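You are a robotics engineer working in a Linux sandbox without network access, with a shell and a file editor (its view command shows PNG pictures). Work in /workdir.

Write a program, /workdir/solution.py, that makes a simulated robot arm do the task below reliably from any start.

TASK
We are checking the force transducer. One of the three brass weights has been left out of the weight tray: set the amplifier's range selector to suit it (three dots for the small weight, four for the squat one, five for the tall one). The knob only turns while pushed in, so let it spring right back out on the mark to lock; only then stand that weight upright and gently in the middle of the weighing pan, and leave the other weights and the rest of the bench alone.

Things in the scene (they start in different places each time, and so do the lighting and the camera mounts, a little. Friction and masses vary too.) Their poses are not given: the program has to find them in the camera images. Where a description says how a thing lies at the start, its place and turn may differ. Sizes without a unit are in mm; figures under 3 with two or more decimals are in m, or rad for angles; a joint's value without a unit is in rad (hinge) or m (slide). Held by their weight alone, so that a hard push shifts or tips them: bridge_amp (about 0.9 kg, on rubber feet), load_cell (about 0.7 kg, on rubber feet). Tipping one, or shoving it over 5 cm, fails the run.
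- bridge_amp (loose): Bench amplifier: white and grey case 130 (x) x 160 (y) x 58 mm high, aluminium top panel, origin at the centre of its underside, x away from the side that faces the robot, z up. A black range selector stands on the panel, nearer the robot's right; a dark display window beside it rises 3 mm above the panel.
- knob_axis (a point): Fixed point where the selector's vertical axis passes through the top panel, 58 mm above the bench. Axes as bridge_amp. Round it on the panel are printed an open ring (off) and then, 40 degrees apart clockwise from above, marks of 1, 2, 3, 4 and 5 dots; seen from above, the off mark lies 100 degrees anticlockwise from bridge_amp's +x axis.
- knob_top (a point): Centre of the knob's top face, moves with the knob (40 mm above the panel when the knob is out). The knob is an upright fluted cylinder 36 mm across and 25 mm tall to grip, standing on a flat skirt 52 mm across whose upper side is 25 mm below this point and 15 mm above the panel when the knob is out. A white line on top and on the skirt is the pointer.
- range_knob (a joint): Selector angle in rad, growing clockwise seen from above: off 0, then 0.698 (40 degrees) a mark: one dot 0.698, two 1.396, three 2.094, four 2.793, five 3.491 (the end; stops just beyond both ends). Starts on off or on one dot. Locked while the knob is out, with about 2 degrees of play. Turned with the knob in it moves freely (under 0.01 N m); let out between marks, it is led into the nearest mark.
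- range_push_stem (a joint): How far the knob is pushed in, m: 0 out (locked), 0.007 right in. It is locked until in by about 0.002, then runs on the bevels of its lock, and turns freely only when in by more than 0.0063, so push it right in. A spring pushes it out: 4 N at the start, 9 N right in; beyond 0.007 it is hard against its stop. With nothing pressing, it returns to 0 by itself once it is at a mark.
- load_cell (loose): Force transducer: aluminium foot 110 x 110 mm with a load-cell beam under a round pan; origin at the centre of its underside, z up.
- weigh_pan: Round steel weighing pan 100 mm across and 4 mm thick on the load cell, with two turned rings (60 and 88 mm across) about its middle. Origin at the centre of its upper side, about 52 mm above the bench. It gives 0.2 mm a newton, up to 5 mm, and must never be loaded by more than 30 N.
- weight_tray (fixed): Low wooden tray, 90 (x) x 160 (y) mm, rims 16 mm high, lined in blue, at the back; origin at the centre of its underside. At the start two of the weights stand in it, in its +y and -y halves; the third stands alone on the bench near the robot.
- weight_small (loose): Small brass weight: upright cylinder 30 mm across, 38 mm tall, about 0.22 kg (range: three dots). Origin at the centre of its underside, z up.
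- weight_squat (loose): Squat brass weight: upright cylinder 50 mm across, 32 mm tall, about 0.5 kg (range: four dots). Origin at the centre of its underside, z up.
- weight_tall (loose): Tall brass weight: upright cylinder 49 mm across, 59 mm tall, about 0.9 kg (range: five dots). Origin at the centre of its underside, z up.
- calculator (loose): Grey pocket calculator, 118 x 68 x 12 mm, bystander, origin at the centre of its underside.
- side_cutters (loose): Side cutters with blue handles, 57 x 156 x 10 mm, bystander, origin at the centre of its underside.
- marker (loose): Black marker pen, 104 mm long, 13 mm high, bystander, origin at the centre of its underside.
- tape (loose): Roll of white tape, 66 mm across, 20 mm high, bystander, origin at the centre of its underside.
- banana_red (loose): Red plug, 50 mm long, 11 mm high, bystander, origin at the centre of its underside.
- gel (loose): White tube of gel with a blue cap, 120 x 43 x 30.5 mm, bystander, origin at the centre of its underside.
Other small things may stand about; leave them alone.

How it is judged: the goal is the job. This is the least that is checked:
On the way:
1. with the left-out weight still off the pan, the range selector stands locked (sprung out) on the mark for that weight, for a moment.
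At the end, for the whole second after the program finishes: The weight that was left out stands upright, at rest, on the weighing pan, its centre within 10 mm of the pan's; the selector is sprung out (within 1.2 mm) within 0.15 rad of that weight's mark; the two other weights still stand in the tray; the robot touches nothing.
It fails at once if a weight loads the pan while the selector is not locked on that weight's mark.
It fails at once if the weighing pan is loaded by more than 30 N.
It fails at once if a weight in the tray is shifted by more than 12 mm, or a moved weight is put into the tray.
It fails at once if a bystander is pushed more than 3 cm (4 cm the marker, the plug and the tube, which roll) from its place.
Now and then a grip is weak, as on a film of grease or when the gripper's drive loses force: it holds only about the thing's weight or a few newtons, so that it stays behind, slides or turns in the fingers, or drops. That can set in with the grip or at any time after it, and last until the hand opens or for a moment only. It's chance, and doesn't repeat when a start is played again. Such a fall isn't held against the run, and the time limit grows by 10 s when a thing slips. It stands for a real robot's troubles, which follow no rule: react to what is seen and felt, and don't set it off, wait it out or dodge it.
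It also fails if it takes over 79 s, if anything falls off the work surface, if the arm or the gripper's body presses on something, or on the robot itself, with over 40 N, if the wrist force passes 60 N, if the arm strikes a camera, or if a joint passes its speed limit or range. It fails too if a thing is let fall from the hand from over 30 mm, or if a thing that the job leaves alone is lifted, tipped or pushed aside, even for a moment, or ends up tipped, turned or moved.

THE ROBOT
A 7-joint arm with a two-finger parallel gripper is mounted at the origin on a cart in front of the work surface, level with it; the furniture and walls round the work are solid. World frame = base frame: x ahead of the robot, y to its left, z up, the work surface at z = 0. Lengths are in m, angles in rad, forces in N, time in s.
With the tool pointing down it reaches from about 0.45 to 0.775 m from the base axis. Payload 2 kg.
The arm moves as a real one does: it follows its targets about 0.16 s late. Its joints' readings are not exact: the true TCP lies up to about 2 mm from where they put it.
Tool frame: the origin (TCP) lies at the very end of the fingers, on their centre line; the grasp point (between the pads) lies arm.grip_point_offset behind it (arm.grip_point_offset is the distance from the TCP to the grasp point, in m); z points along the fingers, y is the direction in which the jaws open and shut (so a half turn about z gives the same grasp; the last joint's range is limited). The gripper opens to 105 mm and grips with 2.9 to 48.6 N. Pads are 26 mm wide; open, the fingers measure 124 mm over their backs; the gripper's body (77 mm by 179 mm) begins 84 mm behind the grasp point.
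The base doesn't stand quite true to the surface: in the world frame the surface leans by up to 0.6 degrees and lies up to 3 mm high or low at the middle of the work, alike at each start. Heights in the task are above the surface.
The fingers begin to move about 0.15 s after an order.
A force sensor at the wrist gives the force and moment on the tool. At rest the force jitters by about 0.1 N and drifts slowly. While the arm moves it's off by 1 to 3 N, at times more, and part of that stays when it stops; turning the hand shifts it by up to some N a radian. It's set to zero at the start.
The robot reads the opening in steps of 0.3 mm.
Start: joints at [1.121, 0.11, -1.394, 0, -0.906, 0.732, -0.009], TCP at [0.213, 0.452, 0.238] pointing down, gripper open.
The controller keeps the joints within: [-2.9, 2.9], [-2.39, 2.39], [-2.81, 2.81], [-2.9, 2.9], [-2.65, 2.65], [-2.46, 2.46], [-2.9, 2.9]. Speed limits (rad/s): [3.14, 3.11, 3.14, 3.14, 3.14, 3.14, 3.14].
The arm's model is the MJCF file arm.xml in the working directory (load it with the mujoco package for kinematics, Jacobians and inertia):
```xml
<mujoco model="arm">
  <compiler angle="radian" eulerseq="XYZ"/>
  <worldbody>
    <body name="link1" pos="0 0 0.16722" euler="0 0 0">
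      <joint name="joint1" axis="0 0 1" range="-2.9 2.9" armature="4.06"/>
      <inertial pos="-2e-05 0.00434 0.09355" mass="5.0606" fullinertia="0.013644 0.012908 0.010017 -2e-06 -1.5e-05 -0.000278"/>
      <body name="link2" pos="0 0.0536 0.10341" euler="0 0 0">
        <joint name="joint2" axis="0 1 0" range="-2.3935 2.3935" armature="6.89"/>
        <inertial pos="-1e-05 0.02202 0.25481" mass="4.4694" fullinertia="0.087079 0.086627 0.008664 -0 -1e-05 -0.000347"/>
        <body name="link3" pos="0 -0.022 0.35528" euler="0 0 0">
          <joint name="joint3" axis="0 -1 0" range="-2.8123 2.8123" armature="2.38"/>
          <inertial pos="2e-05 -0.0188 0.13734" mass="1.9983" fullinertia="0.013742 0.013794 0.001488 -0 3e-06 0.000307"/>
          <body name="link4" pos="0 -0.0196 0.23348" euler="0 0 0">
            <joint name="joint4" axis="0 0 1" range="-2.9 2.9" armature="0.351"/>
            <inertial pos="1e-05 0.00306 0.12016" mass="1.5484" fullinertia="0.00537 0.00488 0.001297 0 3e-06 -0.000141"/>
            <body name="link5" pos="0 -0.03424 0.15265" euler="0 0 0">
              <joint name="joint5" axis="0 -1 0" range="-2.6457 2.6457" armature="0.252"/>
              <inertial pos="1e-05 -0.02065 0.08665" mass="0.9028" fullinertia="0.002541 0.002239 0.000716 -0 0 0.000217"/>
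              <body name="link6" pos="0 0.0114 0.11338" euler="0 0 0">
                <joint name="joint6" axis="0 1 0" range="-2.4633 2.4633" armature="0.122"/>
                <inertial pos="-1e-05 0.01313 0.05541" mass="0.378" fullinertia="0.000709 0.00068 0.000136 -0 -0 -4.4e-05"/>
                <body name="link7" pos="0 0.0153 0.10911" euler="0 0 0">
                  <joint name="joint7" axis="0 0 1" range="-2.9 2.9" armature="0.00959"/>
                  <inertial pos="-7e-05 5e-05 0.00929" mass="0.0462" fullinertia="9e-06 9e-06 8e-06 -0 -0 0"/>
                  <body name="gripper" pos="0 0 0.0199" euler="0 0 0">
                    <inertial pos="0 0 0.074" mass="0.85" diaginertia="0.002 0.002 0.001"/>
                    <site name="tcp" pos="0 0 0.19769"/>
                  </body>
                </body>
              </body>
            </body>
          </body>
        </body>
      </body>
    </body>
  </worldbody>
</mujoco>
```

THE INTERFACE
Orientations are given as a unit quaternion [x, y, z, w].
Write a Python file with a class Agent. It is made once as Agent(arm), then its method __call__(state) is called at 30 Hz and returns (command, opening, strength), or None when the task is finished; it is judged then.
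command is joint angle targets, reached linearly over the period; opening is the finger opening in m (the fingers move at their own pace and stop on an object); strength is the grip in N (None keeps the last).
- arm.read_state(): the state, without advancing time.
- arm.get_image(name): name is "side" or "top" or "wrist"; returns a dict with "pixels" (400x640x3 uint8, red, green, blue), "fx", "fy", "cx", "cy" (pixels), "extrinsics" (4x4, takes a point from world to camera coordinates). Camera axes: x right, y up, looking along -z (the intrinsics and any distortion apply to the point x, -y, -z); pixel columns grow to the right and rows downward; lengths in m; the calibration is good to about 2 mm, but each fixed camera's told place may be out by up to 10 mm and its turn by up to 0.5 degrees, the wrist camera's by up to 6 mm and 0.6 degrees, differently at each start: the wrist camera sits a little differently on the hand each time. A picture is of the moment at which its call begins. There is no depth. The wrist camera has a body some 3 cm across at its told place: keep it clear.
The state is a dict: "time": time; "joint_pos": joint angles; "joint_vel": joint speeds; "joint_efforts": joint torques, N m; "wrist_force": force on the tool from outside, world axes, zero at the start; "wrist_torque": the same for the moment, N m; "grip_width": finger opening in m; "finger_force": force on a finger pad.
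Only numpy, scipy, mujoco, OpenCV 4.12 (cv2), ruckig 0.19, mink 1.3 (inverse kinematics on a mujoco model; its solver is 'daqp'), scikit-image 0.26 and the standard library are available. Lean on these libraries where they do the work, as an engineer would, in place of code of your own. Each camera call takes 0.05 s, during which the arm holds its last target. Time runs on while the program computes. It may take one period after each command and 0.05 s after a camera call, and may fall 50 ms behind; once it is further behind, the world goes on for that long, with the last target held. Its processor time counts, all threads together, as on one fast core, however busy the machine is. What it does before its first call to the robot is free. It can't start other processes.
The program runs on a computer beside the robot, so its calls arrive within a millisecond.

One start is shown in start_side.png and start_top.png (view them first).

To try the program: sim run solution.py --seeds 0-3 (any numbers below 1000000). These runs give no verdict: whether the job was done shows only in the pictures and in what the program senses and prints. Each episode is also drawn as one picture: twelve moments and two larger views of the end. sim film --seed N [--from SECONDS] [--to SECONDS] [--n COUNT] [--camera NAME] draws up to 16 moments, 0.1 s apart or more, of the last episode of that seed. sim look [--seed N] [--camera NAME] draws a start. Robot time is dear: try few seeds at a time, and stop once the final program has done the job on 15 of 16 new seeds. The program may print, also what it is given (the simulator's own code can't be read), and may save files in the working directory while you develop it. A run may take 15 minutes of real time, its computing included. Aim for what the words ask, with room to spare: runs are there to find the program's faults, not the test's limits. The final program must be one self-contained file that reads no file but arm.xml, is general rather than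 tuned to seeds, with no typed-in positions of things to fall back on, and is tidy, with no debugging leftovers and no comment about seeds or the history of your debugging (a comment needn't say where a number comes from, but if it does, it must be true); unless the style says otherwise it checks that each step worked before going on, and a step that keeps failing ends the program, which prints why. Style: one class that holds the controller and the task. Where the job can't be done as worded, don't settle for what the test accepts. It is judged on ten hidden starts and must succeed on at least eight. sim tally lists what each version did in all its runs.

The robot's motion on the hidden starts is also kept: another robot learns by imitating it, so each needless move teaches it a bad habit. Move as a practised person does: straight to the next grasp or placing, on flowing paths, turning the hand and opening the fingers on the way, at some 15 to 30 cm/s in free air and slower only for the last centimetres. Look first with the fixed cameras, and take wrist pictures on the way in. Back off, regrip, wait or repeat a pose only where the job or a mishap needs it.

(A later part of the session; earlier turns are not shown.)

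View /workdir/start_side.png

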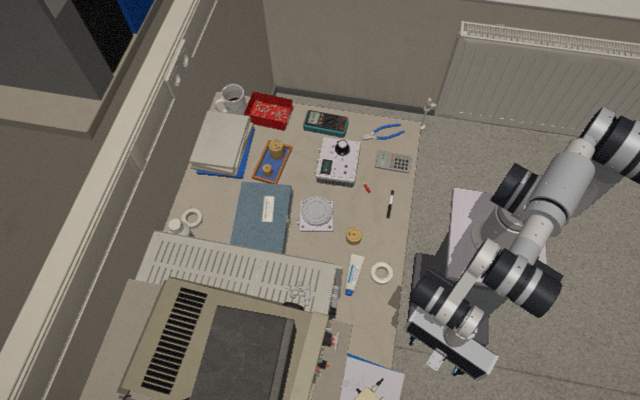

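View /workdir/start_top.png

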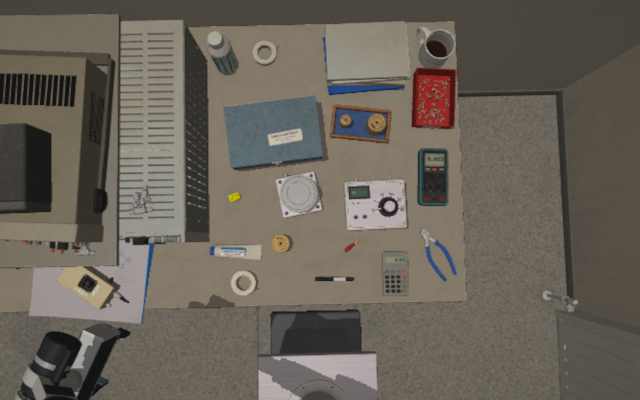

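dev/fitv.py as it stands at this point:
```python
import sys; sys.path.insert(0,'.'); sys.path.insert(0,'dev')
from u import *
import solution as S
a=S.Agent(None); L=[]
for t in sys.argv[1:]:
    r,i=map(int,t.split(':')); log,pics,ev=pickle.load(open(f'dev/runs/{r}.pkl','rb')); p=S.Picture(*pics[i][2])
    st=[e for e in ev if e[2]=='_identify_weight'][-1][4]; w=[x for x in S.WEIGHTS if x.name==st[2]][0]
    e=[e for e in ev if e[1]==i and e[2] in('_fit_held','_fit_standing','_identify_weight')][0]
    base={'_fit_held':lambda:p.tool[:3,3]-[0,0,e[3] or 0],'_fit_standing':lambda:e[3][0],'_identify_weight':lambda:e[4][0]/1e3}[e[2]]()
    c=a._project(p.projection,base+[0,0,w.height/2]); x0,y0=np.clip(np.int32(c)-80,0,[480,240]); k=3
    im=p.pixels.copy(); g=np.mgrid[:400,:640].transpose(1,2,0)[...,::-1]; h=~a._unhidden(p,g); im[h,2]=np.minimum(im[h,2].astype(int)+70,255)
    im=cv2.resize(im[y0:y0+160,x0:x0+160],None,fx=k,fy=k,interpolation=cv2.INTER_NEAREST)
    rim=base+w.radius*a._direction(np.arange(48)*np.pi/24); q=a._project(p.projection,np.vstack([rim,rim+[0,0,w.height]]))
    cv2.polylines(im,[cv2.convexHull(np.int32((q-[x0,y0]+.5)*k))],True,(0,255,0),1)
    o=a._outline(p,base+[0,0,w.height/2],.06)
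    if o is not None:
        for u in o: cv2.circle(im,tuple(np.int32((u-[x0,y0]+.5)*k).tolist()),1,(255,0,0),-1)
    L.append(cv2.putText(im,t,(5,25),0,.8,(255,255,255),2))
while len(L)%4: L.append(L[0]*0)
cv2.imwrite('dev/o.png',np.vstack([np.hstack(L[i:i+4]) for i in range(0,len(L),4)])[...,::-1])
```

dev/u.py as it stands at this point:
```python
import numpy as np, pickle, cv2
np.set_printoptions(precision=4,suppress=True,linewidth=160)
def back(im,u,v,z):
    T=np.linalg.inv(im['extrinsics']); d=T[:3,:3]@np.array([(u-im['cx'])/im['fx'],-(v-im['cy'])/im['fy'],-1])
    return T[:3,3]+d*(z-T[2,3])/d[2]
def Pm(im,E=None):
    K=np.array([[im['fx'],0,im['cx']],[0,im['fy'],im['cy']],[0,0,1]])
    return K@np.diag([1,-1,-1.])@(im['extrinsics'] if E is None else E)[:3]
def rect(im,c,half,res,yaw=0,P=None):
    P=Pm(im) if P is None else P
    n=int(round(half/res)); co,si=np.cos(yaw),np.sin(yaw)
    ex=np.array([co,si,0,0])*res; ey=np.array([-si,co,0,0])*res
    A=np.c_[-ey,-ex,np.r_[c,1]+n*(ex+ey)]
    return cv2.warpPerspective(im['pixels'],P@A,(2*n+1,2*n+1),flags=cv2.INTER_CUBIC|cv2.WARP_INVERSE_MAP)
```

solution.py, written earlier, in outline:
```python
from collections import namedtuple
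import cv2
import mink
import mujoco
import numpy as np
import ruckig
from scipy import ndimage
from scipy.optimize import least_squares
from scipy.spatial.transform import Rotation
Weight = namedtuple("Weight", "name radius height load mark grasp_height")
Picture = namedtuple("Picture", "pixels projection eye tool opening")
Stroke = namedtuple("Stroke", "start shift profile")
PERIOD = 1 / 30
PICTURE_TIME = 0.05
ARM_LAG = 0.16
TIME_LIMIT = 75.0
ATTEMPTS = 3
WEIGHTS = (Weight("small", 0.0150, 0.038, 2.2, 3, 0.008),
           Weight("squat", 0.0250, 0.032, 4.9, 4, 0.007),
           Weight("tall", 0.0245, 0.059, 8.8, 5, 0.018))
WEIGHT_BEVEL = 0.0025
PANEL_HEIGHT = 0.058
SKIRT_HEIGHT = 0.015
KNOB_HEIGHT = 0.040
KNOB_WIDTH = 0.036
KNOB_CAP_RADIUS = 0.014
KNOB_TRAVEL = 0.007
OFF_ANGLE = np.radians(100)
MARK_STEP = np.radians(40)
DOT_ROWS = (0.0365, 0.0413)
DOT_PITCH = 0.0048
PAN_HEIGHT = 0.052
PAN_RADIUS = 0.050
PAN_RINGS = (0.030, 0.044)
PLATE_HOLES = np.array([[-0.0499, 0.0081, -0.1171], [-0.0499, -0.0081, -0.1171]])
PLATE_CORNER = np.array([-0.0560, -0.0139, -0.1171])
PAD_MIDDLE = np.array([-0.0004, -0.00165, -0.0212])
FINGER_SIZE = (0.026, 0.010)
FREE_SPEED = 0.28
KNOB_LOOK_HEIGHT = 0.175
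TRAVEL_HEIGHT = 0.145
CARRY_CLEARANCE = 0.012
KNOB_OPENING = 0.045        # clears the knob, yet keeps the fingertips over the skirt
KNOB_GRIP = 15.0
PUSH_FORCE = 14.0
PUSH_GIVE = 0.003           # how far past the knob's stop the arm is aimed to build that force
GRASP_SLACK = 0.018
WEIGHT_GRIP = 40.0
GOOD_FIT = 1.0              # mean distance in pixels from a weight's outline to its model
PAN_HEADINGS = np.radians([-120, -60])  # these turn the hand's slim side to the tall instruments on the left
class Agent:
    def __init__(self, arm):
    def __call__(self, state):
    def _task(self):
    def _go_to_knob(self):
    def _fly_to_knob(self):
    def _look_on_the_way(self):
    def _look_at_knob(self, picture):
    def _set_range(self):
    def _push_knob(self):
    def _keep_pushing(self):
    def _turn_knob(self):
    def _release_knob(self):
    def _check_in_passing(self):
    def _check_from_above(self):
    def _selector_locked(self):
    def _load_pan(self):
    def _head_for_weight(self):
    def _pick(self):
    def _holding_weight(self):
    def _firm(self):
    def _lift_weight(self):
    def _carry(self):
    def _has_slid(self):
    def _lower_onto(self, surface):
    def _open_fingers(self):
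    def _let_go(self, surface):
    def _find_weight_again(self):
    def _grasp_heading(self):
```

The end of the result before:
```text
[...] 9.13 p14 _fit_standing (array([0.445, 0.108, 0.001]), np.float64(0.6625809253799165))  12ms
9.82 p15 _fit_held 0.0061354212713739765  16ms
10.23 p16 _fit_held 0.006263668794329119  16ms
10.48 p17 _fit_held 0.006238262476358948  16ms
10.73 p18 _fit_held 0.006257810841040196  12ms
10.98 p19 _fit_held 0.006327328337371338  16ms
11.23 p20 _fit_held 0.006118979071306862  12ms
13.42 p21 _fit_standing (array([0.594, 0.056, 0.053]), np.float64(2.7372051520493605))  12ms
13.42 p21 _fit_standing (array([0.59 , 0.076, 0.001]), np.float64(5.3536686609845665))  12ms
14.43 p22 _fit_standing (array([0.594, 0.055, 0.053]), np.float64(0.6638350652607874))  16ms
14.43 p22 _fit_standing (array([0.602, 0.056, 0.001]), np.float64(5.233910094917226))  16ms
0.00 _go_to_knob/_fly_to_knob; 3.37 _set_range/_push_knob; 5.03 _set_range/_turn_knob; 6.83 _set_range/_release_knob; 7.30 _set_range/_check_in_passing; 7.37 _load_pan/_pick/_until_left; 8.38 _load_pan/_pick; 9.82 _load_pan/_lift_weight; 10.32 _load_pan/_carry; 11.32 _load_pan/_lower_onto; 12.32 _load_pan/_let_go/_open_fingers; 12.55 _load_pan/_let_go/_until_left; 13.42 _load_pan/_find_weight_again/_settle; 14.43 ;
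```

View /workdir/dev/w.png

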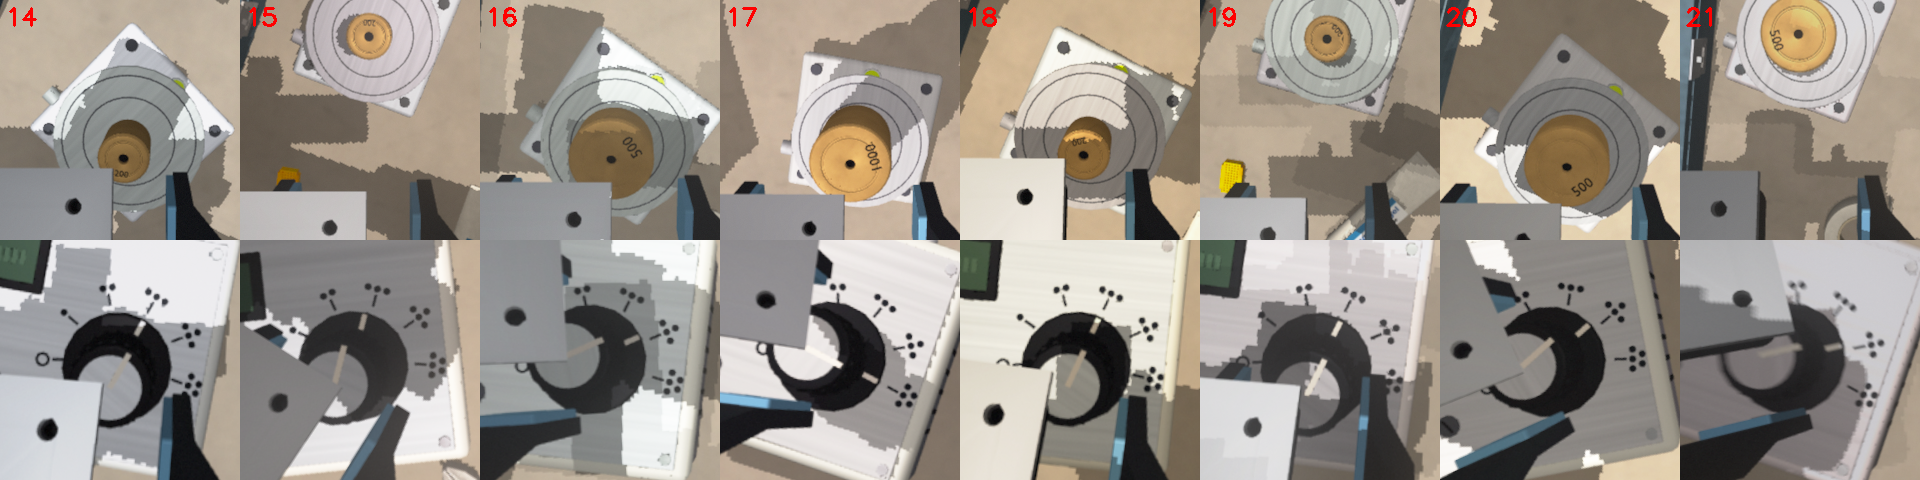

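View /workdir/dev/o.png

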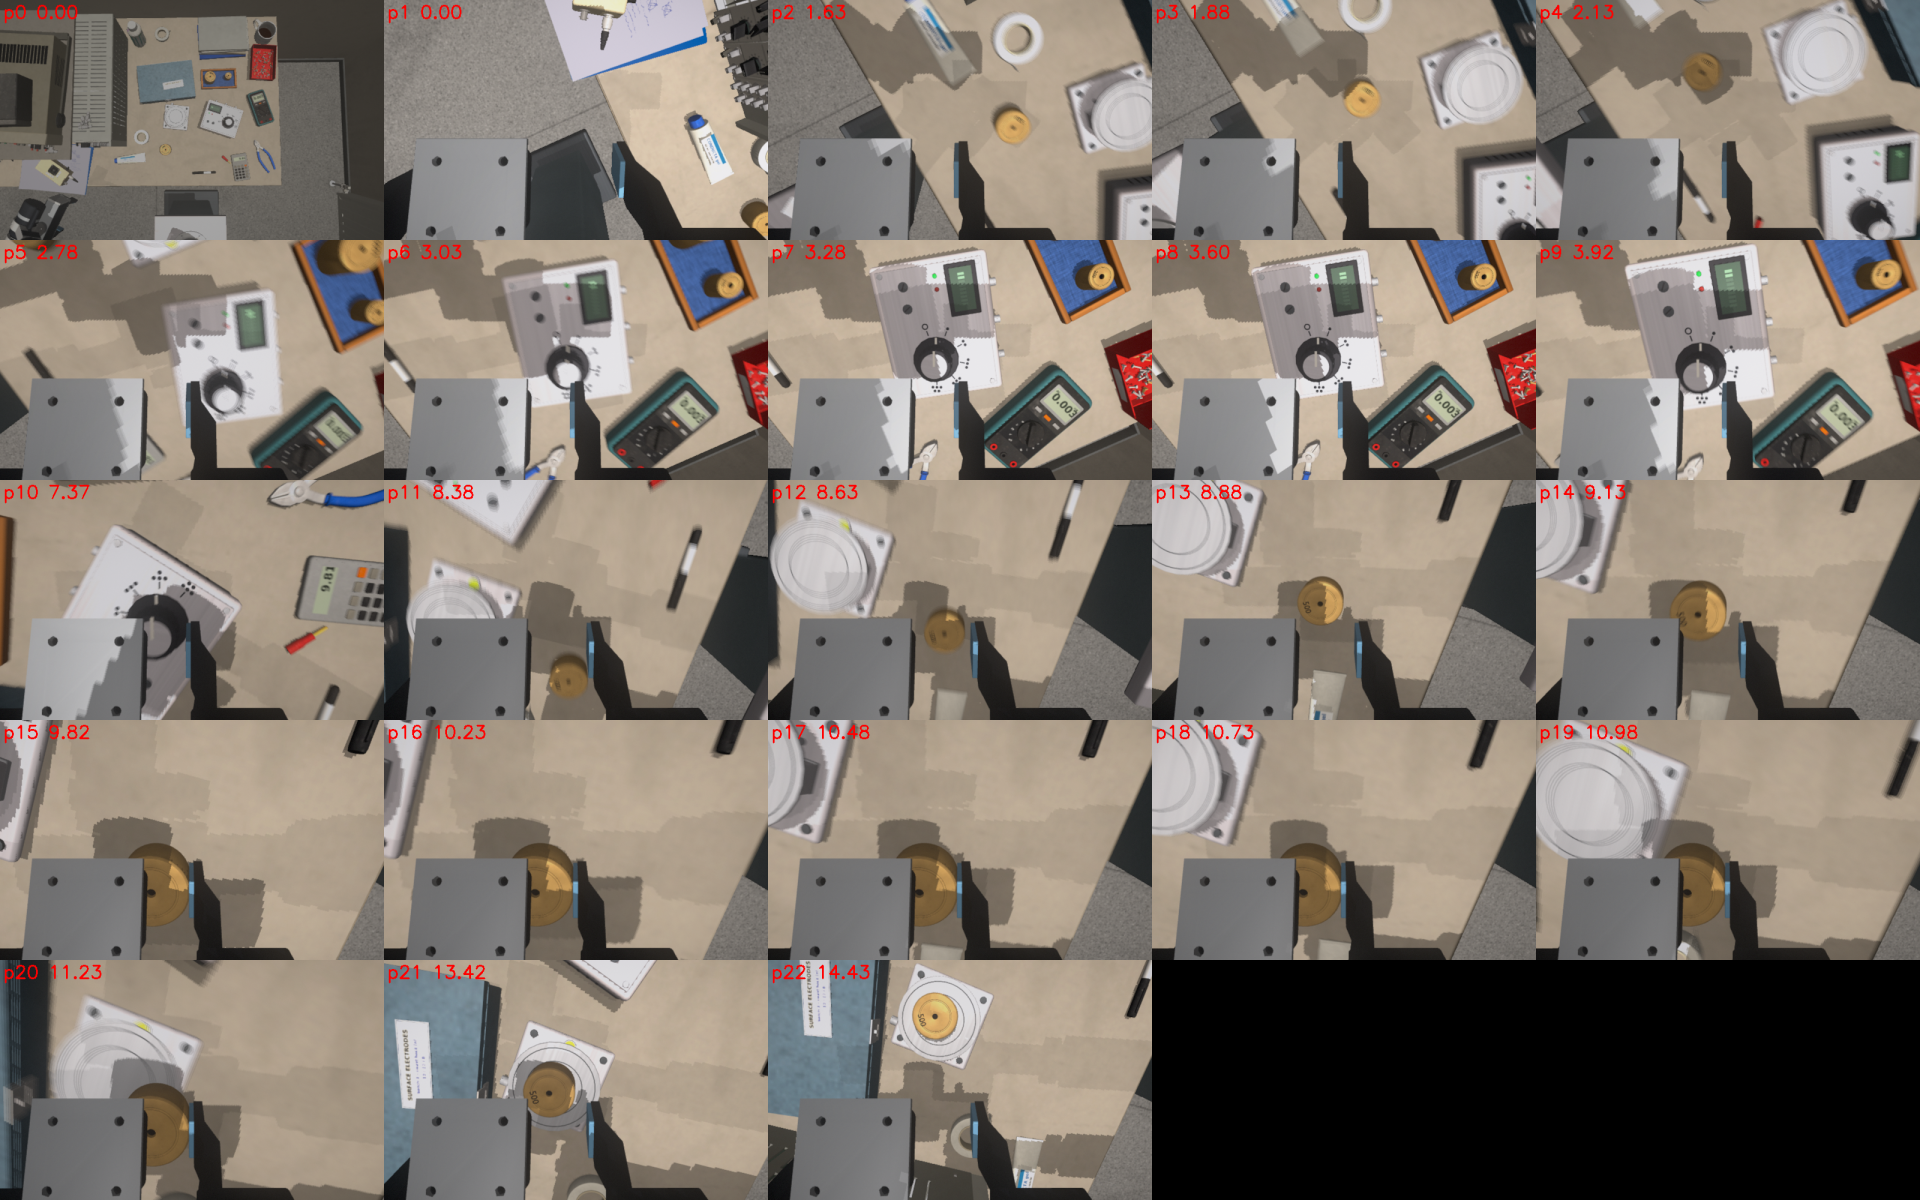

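```bash
cd /workdir; python - <<'E'
import pickle
for r in (15,19,21):
    log,pics,ev=pickle.load(open(f'dev/runs/{r}.pkl','rb'))
    print(r,[(e[1],e[2][5:],e[3] if e[2]=='_fit_held' else round(e[3][1],2)) for e in ev if e[2][:4]=='_fit'])
E
python dev/fitv.py $(python - <<'E'
import pickle
for r in (15,19,21):
    log,pics,ev=pickle.load(open(f'dev/runs/{r}.pkl','rb')); h=[e[1] for e in ev if e[2]=='_fit_held']
    print(*[f'{r}:{i}' for i in (h[0],h[-1],len(pics)-2,len(pics)-1)])
E
)
```

View /workdir/dev/o.png

```text
15 [(10, 'standing', np.float64(0.72)), (11, 'standing', np.float64(0.51)), (12, 'held', None), (13, 'held', np.float64(0.009048204767037688)), (14, 'held', np.float64(0.009045654167389297)), (15, 'held', np.float64(0.00884972512013388)), (16, 'held', np.float64(0.008066059180465504)), (17, 'standing', np.float64(4.47)), (17, 'standing', np.float64(2.23)), (18, 'standing', np.float64(0.65)), (18, 'standing', np.float64(2.86))]
19 [(11, 'standing', inf), (12, 'standing', np.float64(0.44)), (13, 'standing', np.float64(0.47)), (14, 'held', np.float64(0.008350358341733042)), (15, 'held', np.float64(0.008555285250997021)), (16, 'held', np.float64(0.008574536839675259)), (17, 'held', np.float64(0.008798095255403062)), (18, 'held', None), (19, 'standing', np.float64(2.29)), (19, 'standing', np.float64(2.1)), (20, 'standing', np.float64(0.62)), (20, 'standing', np.float64(2.93))]
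21 [(11, 'standing', np.float64(0.96)), (12, 'standing', np.float64(1.15)), (13, 'standing', np.float64(0.52)), (14, 'standing', np.float64(0.66)), (15, 'held', np.float64(0.0061354212713739765)), (16, 'held', np.float64(0.006263668794329119)), (17, 'held', np.float64(0.006238262476358948)), (18, 'held', np.float64(0.006257810841040196)), (19, 'held', np.float64(0.006327328337371338)), (20, 'held', np.float64(0.006118979071306862)), (21, 'standing', np.float64(2.74)), (21, 'standing', np.float64(5.35)), (22, 'standing', np.float64(0.66)), (22, 'standing', np.float64(5.23))]
```

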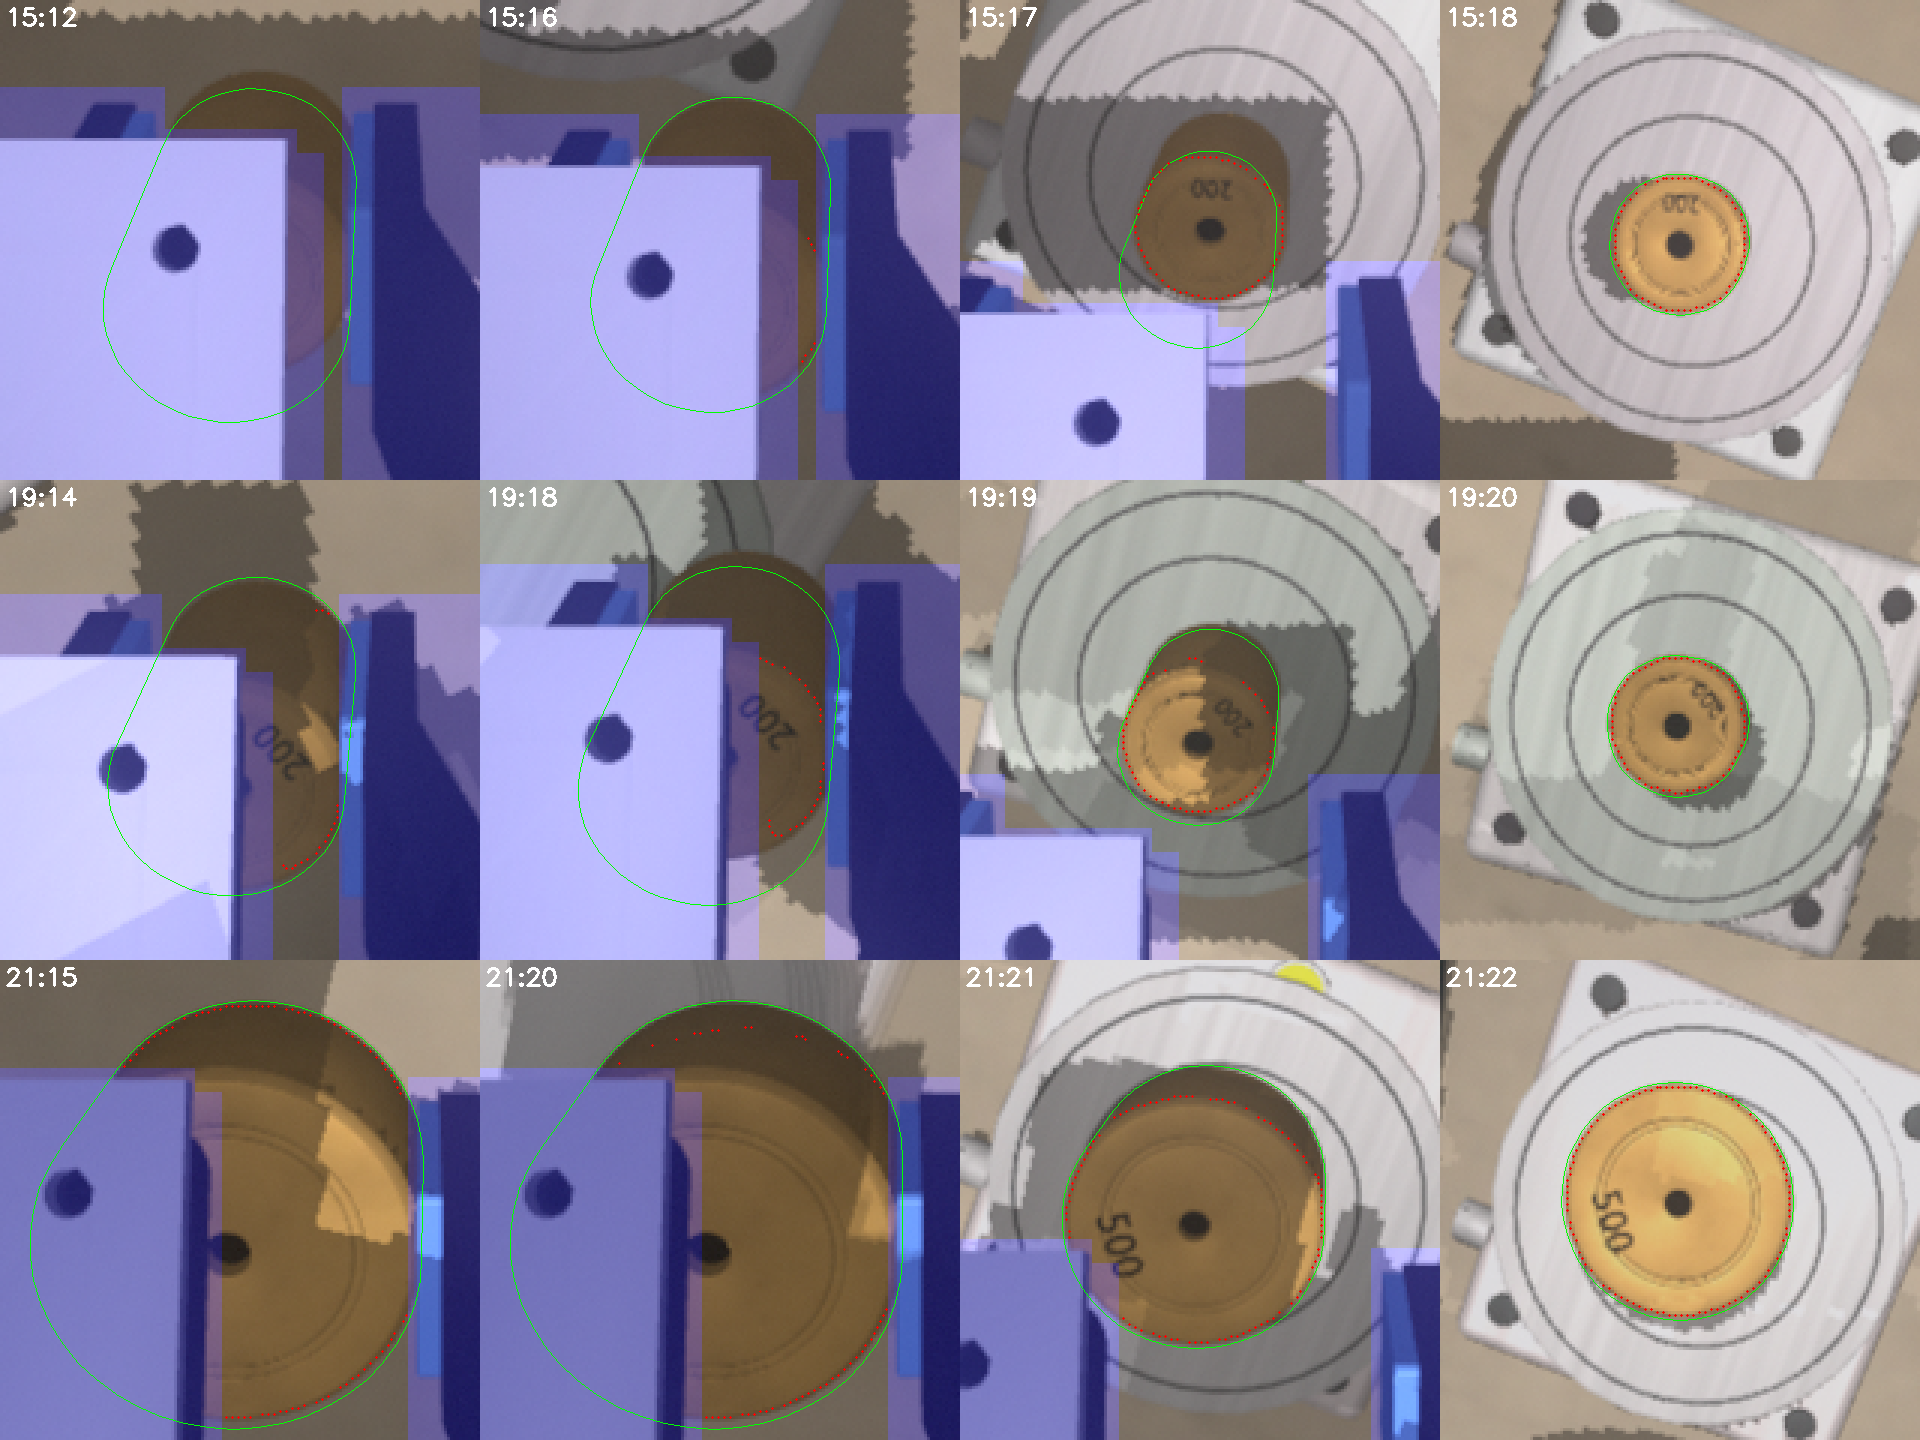

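```bash
cd /workdir; cat > dev/col.py <<'E'
import sys; sys.path.insert(0,'.'); sys.path.insert(0,'dev')
from u import *
import solution as S
np.set_printoptions(precision=2)
a=S.Agent(None)
for r in sys.argv[1:]:
    log,pics,ev=pickle.load(open(f'dev/runs/{r}.pkl','rb')); g=lambda n:[e for e in ev if e[2]==n]
    if not g('_fit_held'): continue
    w=[x for x in S.WEIGHTS if x.name==g('_identify_weight')[-1][4][2]][0]; I=[];O=[];M=[]
    for e in g('_fit_held')[-4:]:
        p=S.Picture(*pics[e[1]][2][:5],*[0]*(len(S.Picture._fields)-5)); base=p.tool[:3,3]-[0,0,w.grasp_height+.001]; rim=base+w.radius*a.normals
        m=np.zeros((400,640),np.uint8); cv2.fillConvexPoly(m,cv2.convexHull(np.int32(a._project(p.projection,np.vstack([rim,rim+[0,0,w.height]])))),1)
        vis=a._unhidden(p,np.mgrid[:400,:640].transpose(1,2,0)[...,::-1]); T=np.dstack(a._tints(p.pixels))
        I.append(T[(cv2.erode(m,np.ones((9,9)))>0)&vis]); O.append(T[(cv2.dilate(m,np.ones((61,61)))>cv2.dilate(m,np.ones((9,9))))&vis])
        M.append(np.median(np.log((p.pixels[:240,:,0]+4.)/(p.pixels[:240,:,2]+4.))))
    I=np.vstack(I);O=np.vstack(O)
    print(r,'in red',np.percentile(I[:,0],[3,50,99]),'warm',np.percentile(I[:,1],[3,10,50,99]),'out red',np.percentile(O[:,0],[50,99]),'warm',np.percentile(O[:,1],[50,99]),'med',np.array(M))
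E
python dev/col.py $(seq 0 21)
```

```text
0 in red [0.14 0.15 0.18] warm [0.46 0.47 0.49 0.54] out red [-0.    0.02] warm [-0.    0.02] med [0.17 0.17 0.17 0.16]
1 in red [0.16 0.17 0.19] warm [0.48 0.49 0.51 0.55] out red [0.02 0.04] warm [0.03 0.05] med [0.17 0.18 0.18 0.19]
2 in red [0.11 0.14 0.17] warm [0.33 0.38 0.43 0.51] out red [-0.    0.02] warm [-0.    0.02] med [0.22 0.22 0.21 0.22]
3 in red [0.05 0.13 0.17] warm [0.45 0.47 0.5  0.57] out red [0.   0.02] warm [0.   0.02] med [0.22 0.22 0.22 0.22]
4 in red [0.12 0.15 0.17] warm [0.38 0.41 0.5  0.56] out red [-0.    0.02] warm [-0.    0.02] med [0.31 0.31 0.31 0.31]
5 in red [0.09 0.15 0.17] warm [0.49 0.51 0.54 0.59] out red [0.   0.02] warm [-0.    0.02] med [0.29 0.29 0.29 0.29]
6 in red [0.03 0.13 0.17] warm [0.42 0.45 0.5  0.57] out red [0.   0.02] warm [-0.    0.02] med [0.22 0.22 0.22 0.22]
7 in red [0.12 0.15 0.17] warm [0.38 0.41 0.5  0.56] out red [-0.    0.01] warm [-0.    0.02] med [0.31 0.31 0.31 0.31]
8 in red [0.14 0.17 0.2 ] warm [0.48 0.51 0.56 0.64] out red [-0.    0.01] warm [0.   0.02] med [0.2  0.19 0.19 0.2 ]
9 in red [0.13 0.15 0.18] warm [0.41 0.47 0.5  0.57] out red [-0.    0.02] warm [-0.01  0.02] med [0.21 0.21 0.22 0.22]
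10 in red [0.07 0.11 0.15] warm [0.17 0.22 0.29 0.42] out red [-0.    0.02] warm [-0.    0.02] med [0.22 0.22 0.22 0.21]
11 in red [0.15 0.17 0.2 ] warm [0.47 0.51 0.55 0.6 ] out red [0.02 0.04] warm [0.02 0.04] med [0.32 0.33 0.34 0.33]
13 in red [0.14 0.15 0.17] warm [0.5  0.51 0.54 0.59] out red [-0.    0.02] warm [-0.    0.02] med [0.29 0.29 0.29 0.29]
14 in red [0.14 0.16 0.18] warm [0.46 0.49 0.53 0.58] out red [-0.    0.02] warm [-0.    0.02] med [0.18 0.18 0.18 0.18]
15 in red [0.08 0.1  0.13] warm [0.22 0.24 0.28 0.36] out red [-0.    0.02] warm [-0.02  0.01] med [0.24 0.24 0.24 0.24]
16 in red [0.1  0.13 0.15] warm [0.31 0.36 0.41 0.48] out red [-0.    0.01] warm [-0.01  0.01] med [0.19 0.19 0.19 0.19]
17 in red [0.13 0.16 0.18] warm [0.45 0.48 0.52 0.58] out red [0.   0.01] warm [0.   0.02] med [0.22 0.22 0.22 0.22]
18 in red [0.13 0.15 0.18] warm [0.46 0.49 0.53 0.59] out red [-0.    0.02] warm [-0.    0.02] med [0.34 0.34 0.34 0.34]
19 in red [0.05 0.1  0.15] warm [0.13 0.18 0.25 0.47] out red [-0.    0.01] warm [-0.01  0.01] med [0.22 0.22 0.22 0.22]
20 in red [0.15 0.16 0.18] warm [0.47 0.48 0.51 0.54] out red [0.01 0.04] warm [0.01 0.03] med [0.24 0.25 0.25 0.25]
21 in red [0.1  0.15 0.17] warm [0.28 0.36 0.5  0.56] out red [-0.    0.02] warm [-0.    0.02] med [0.22 0.22 0.22 0.22]
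```

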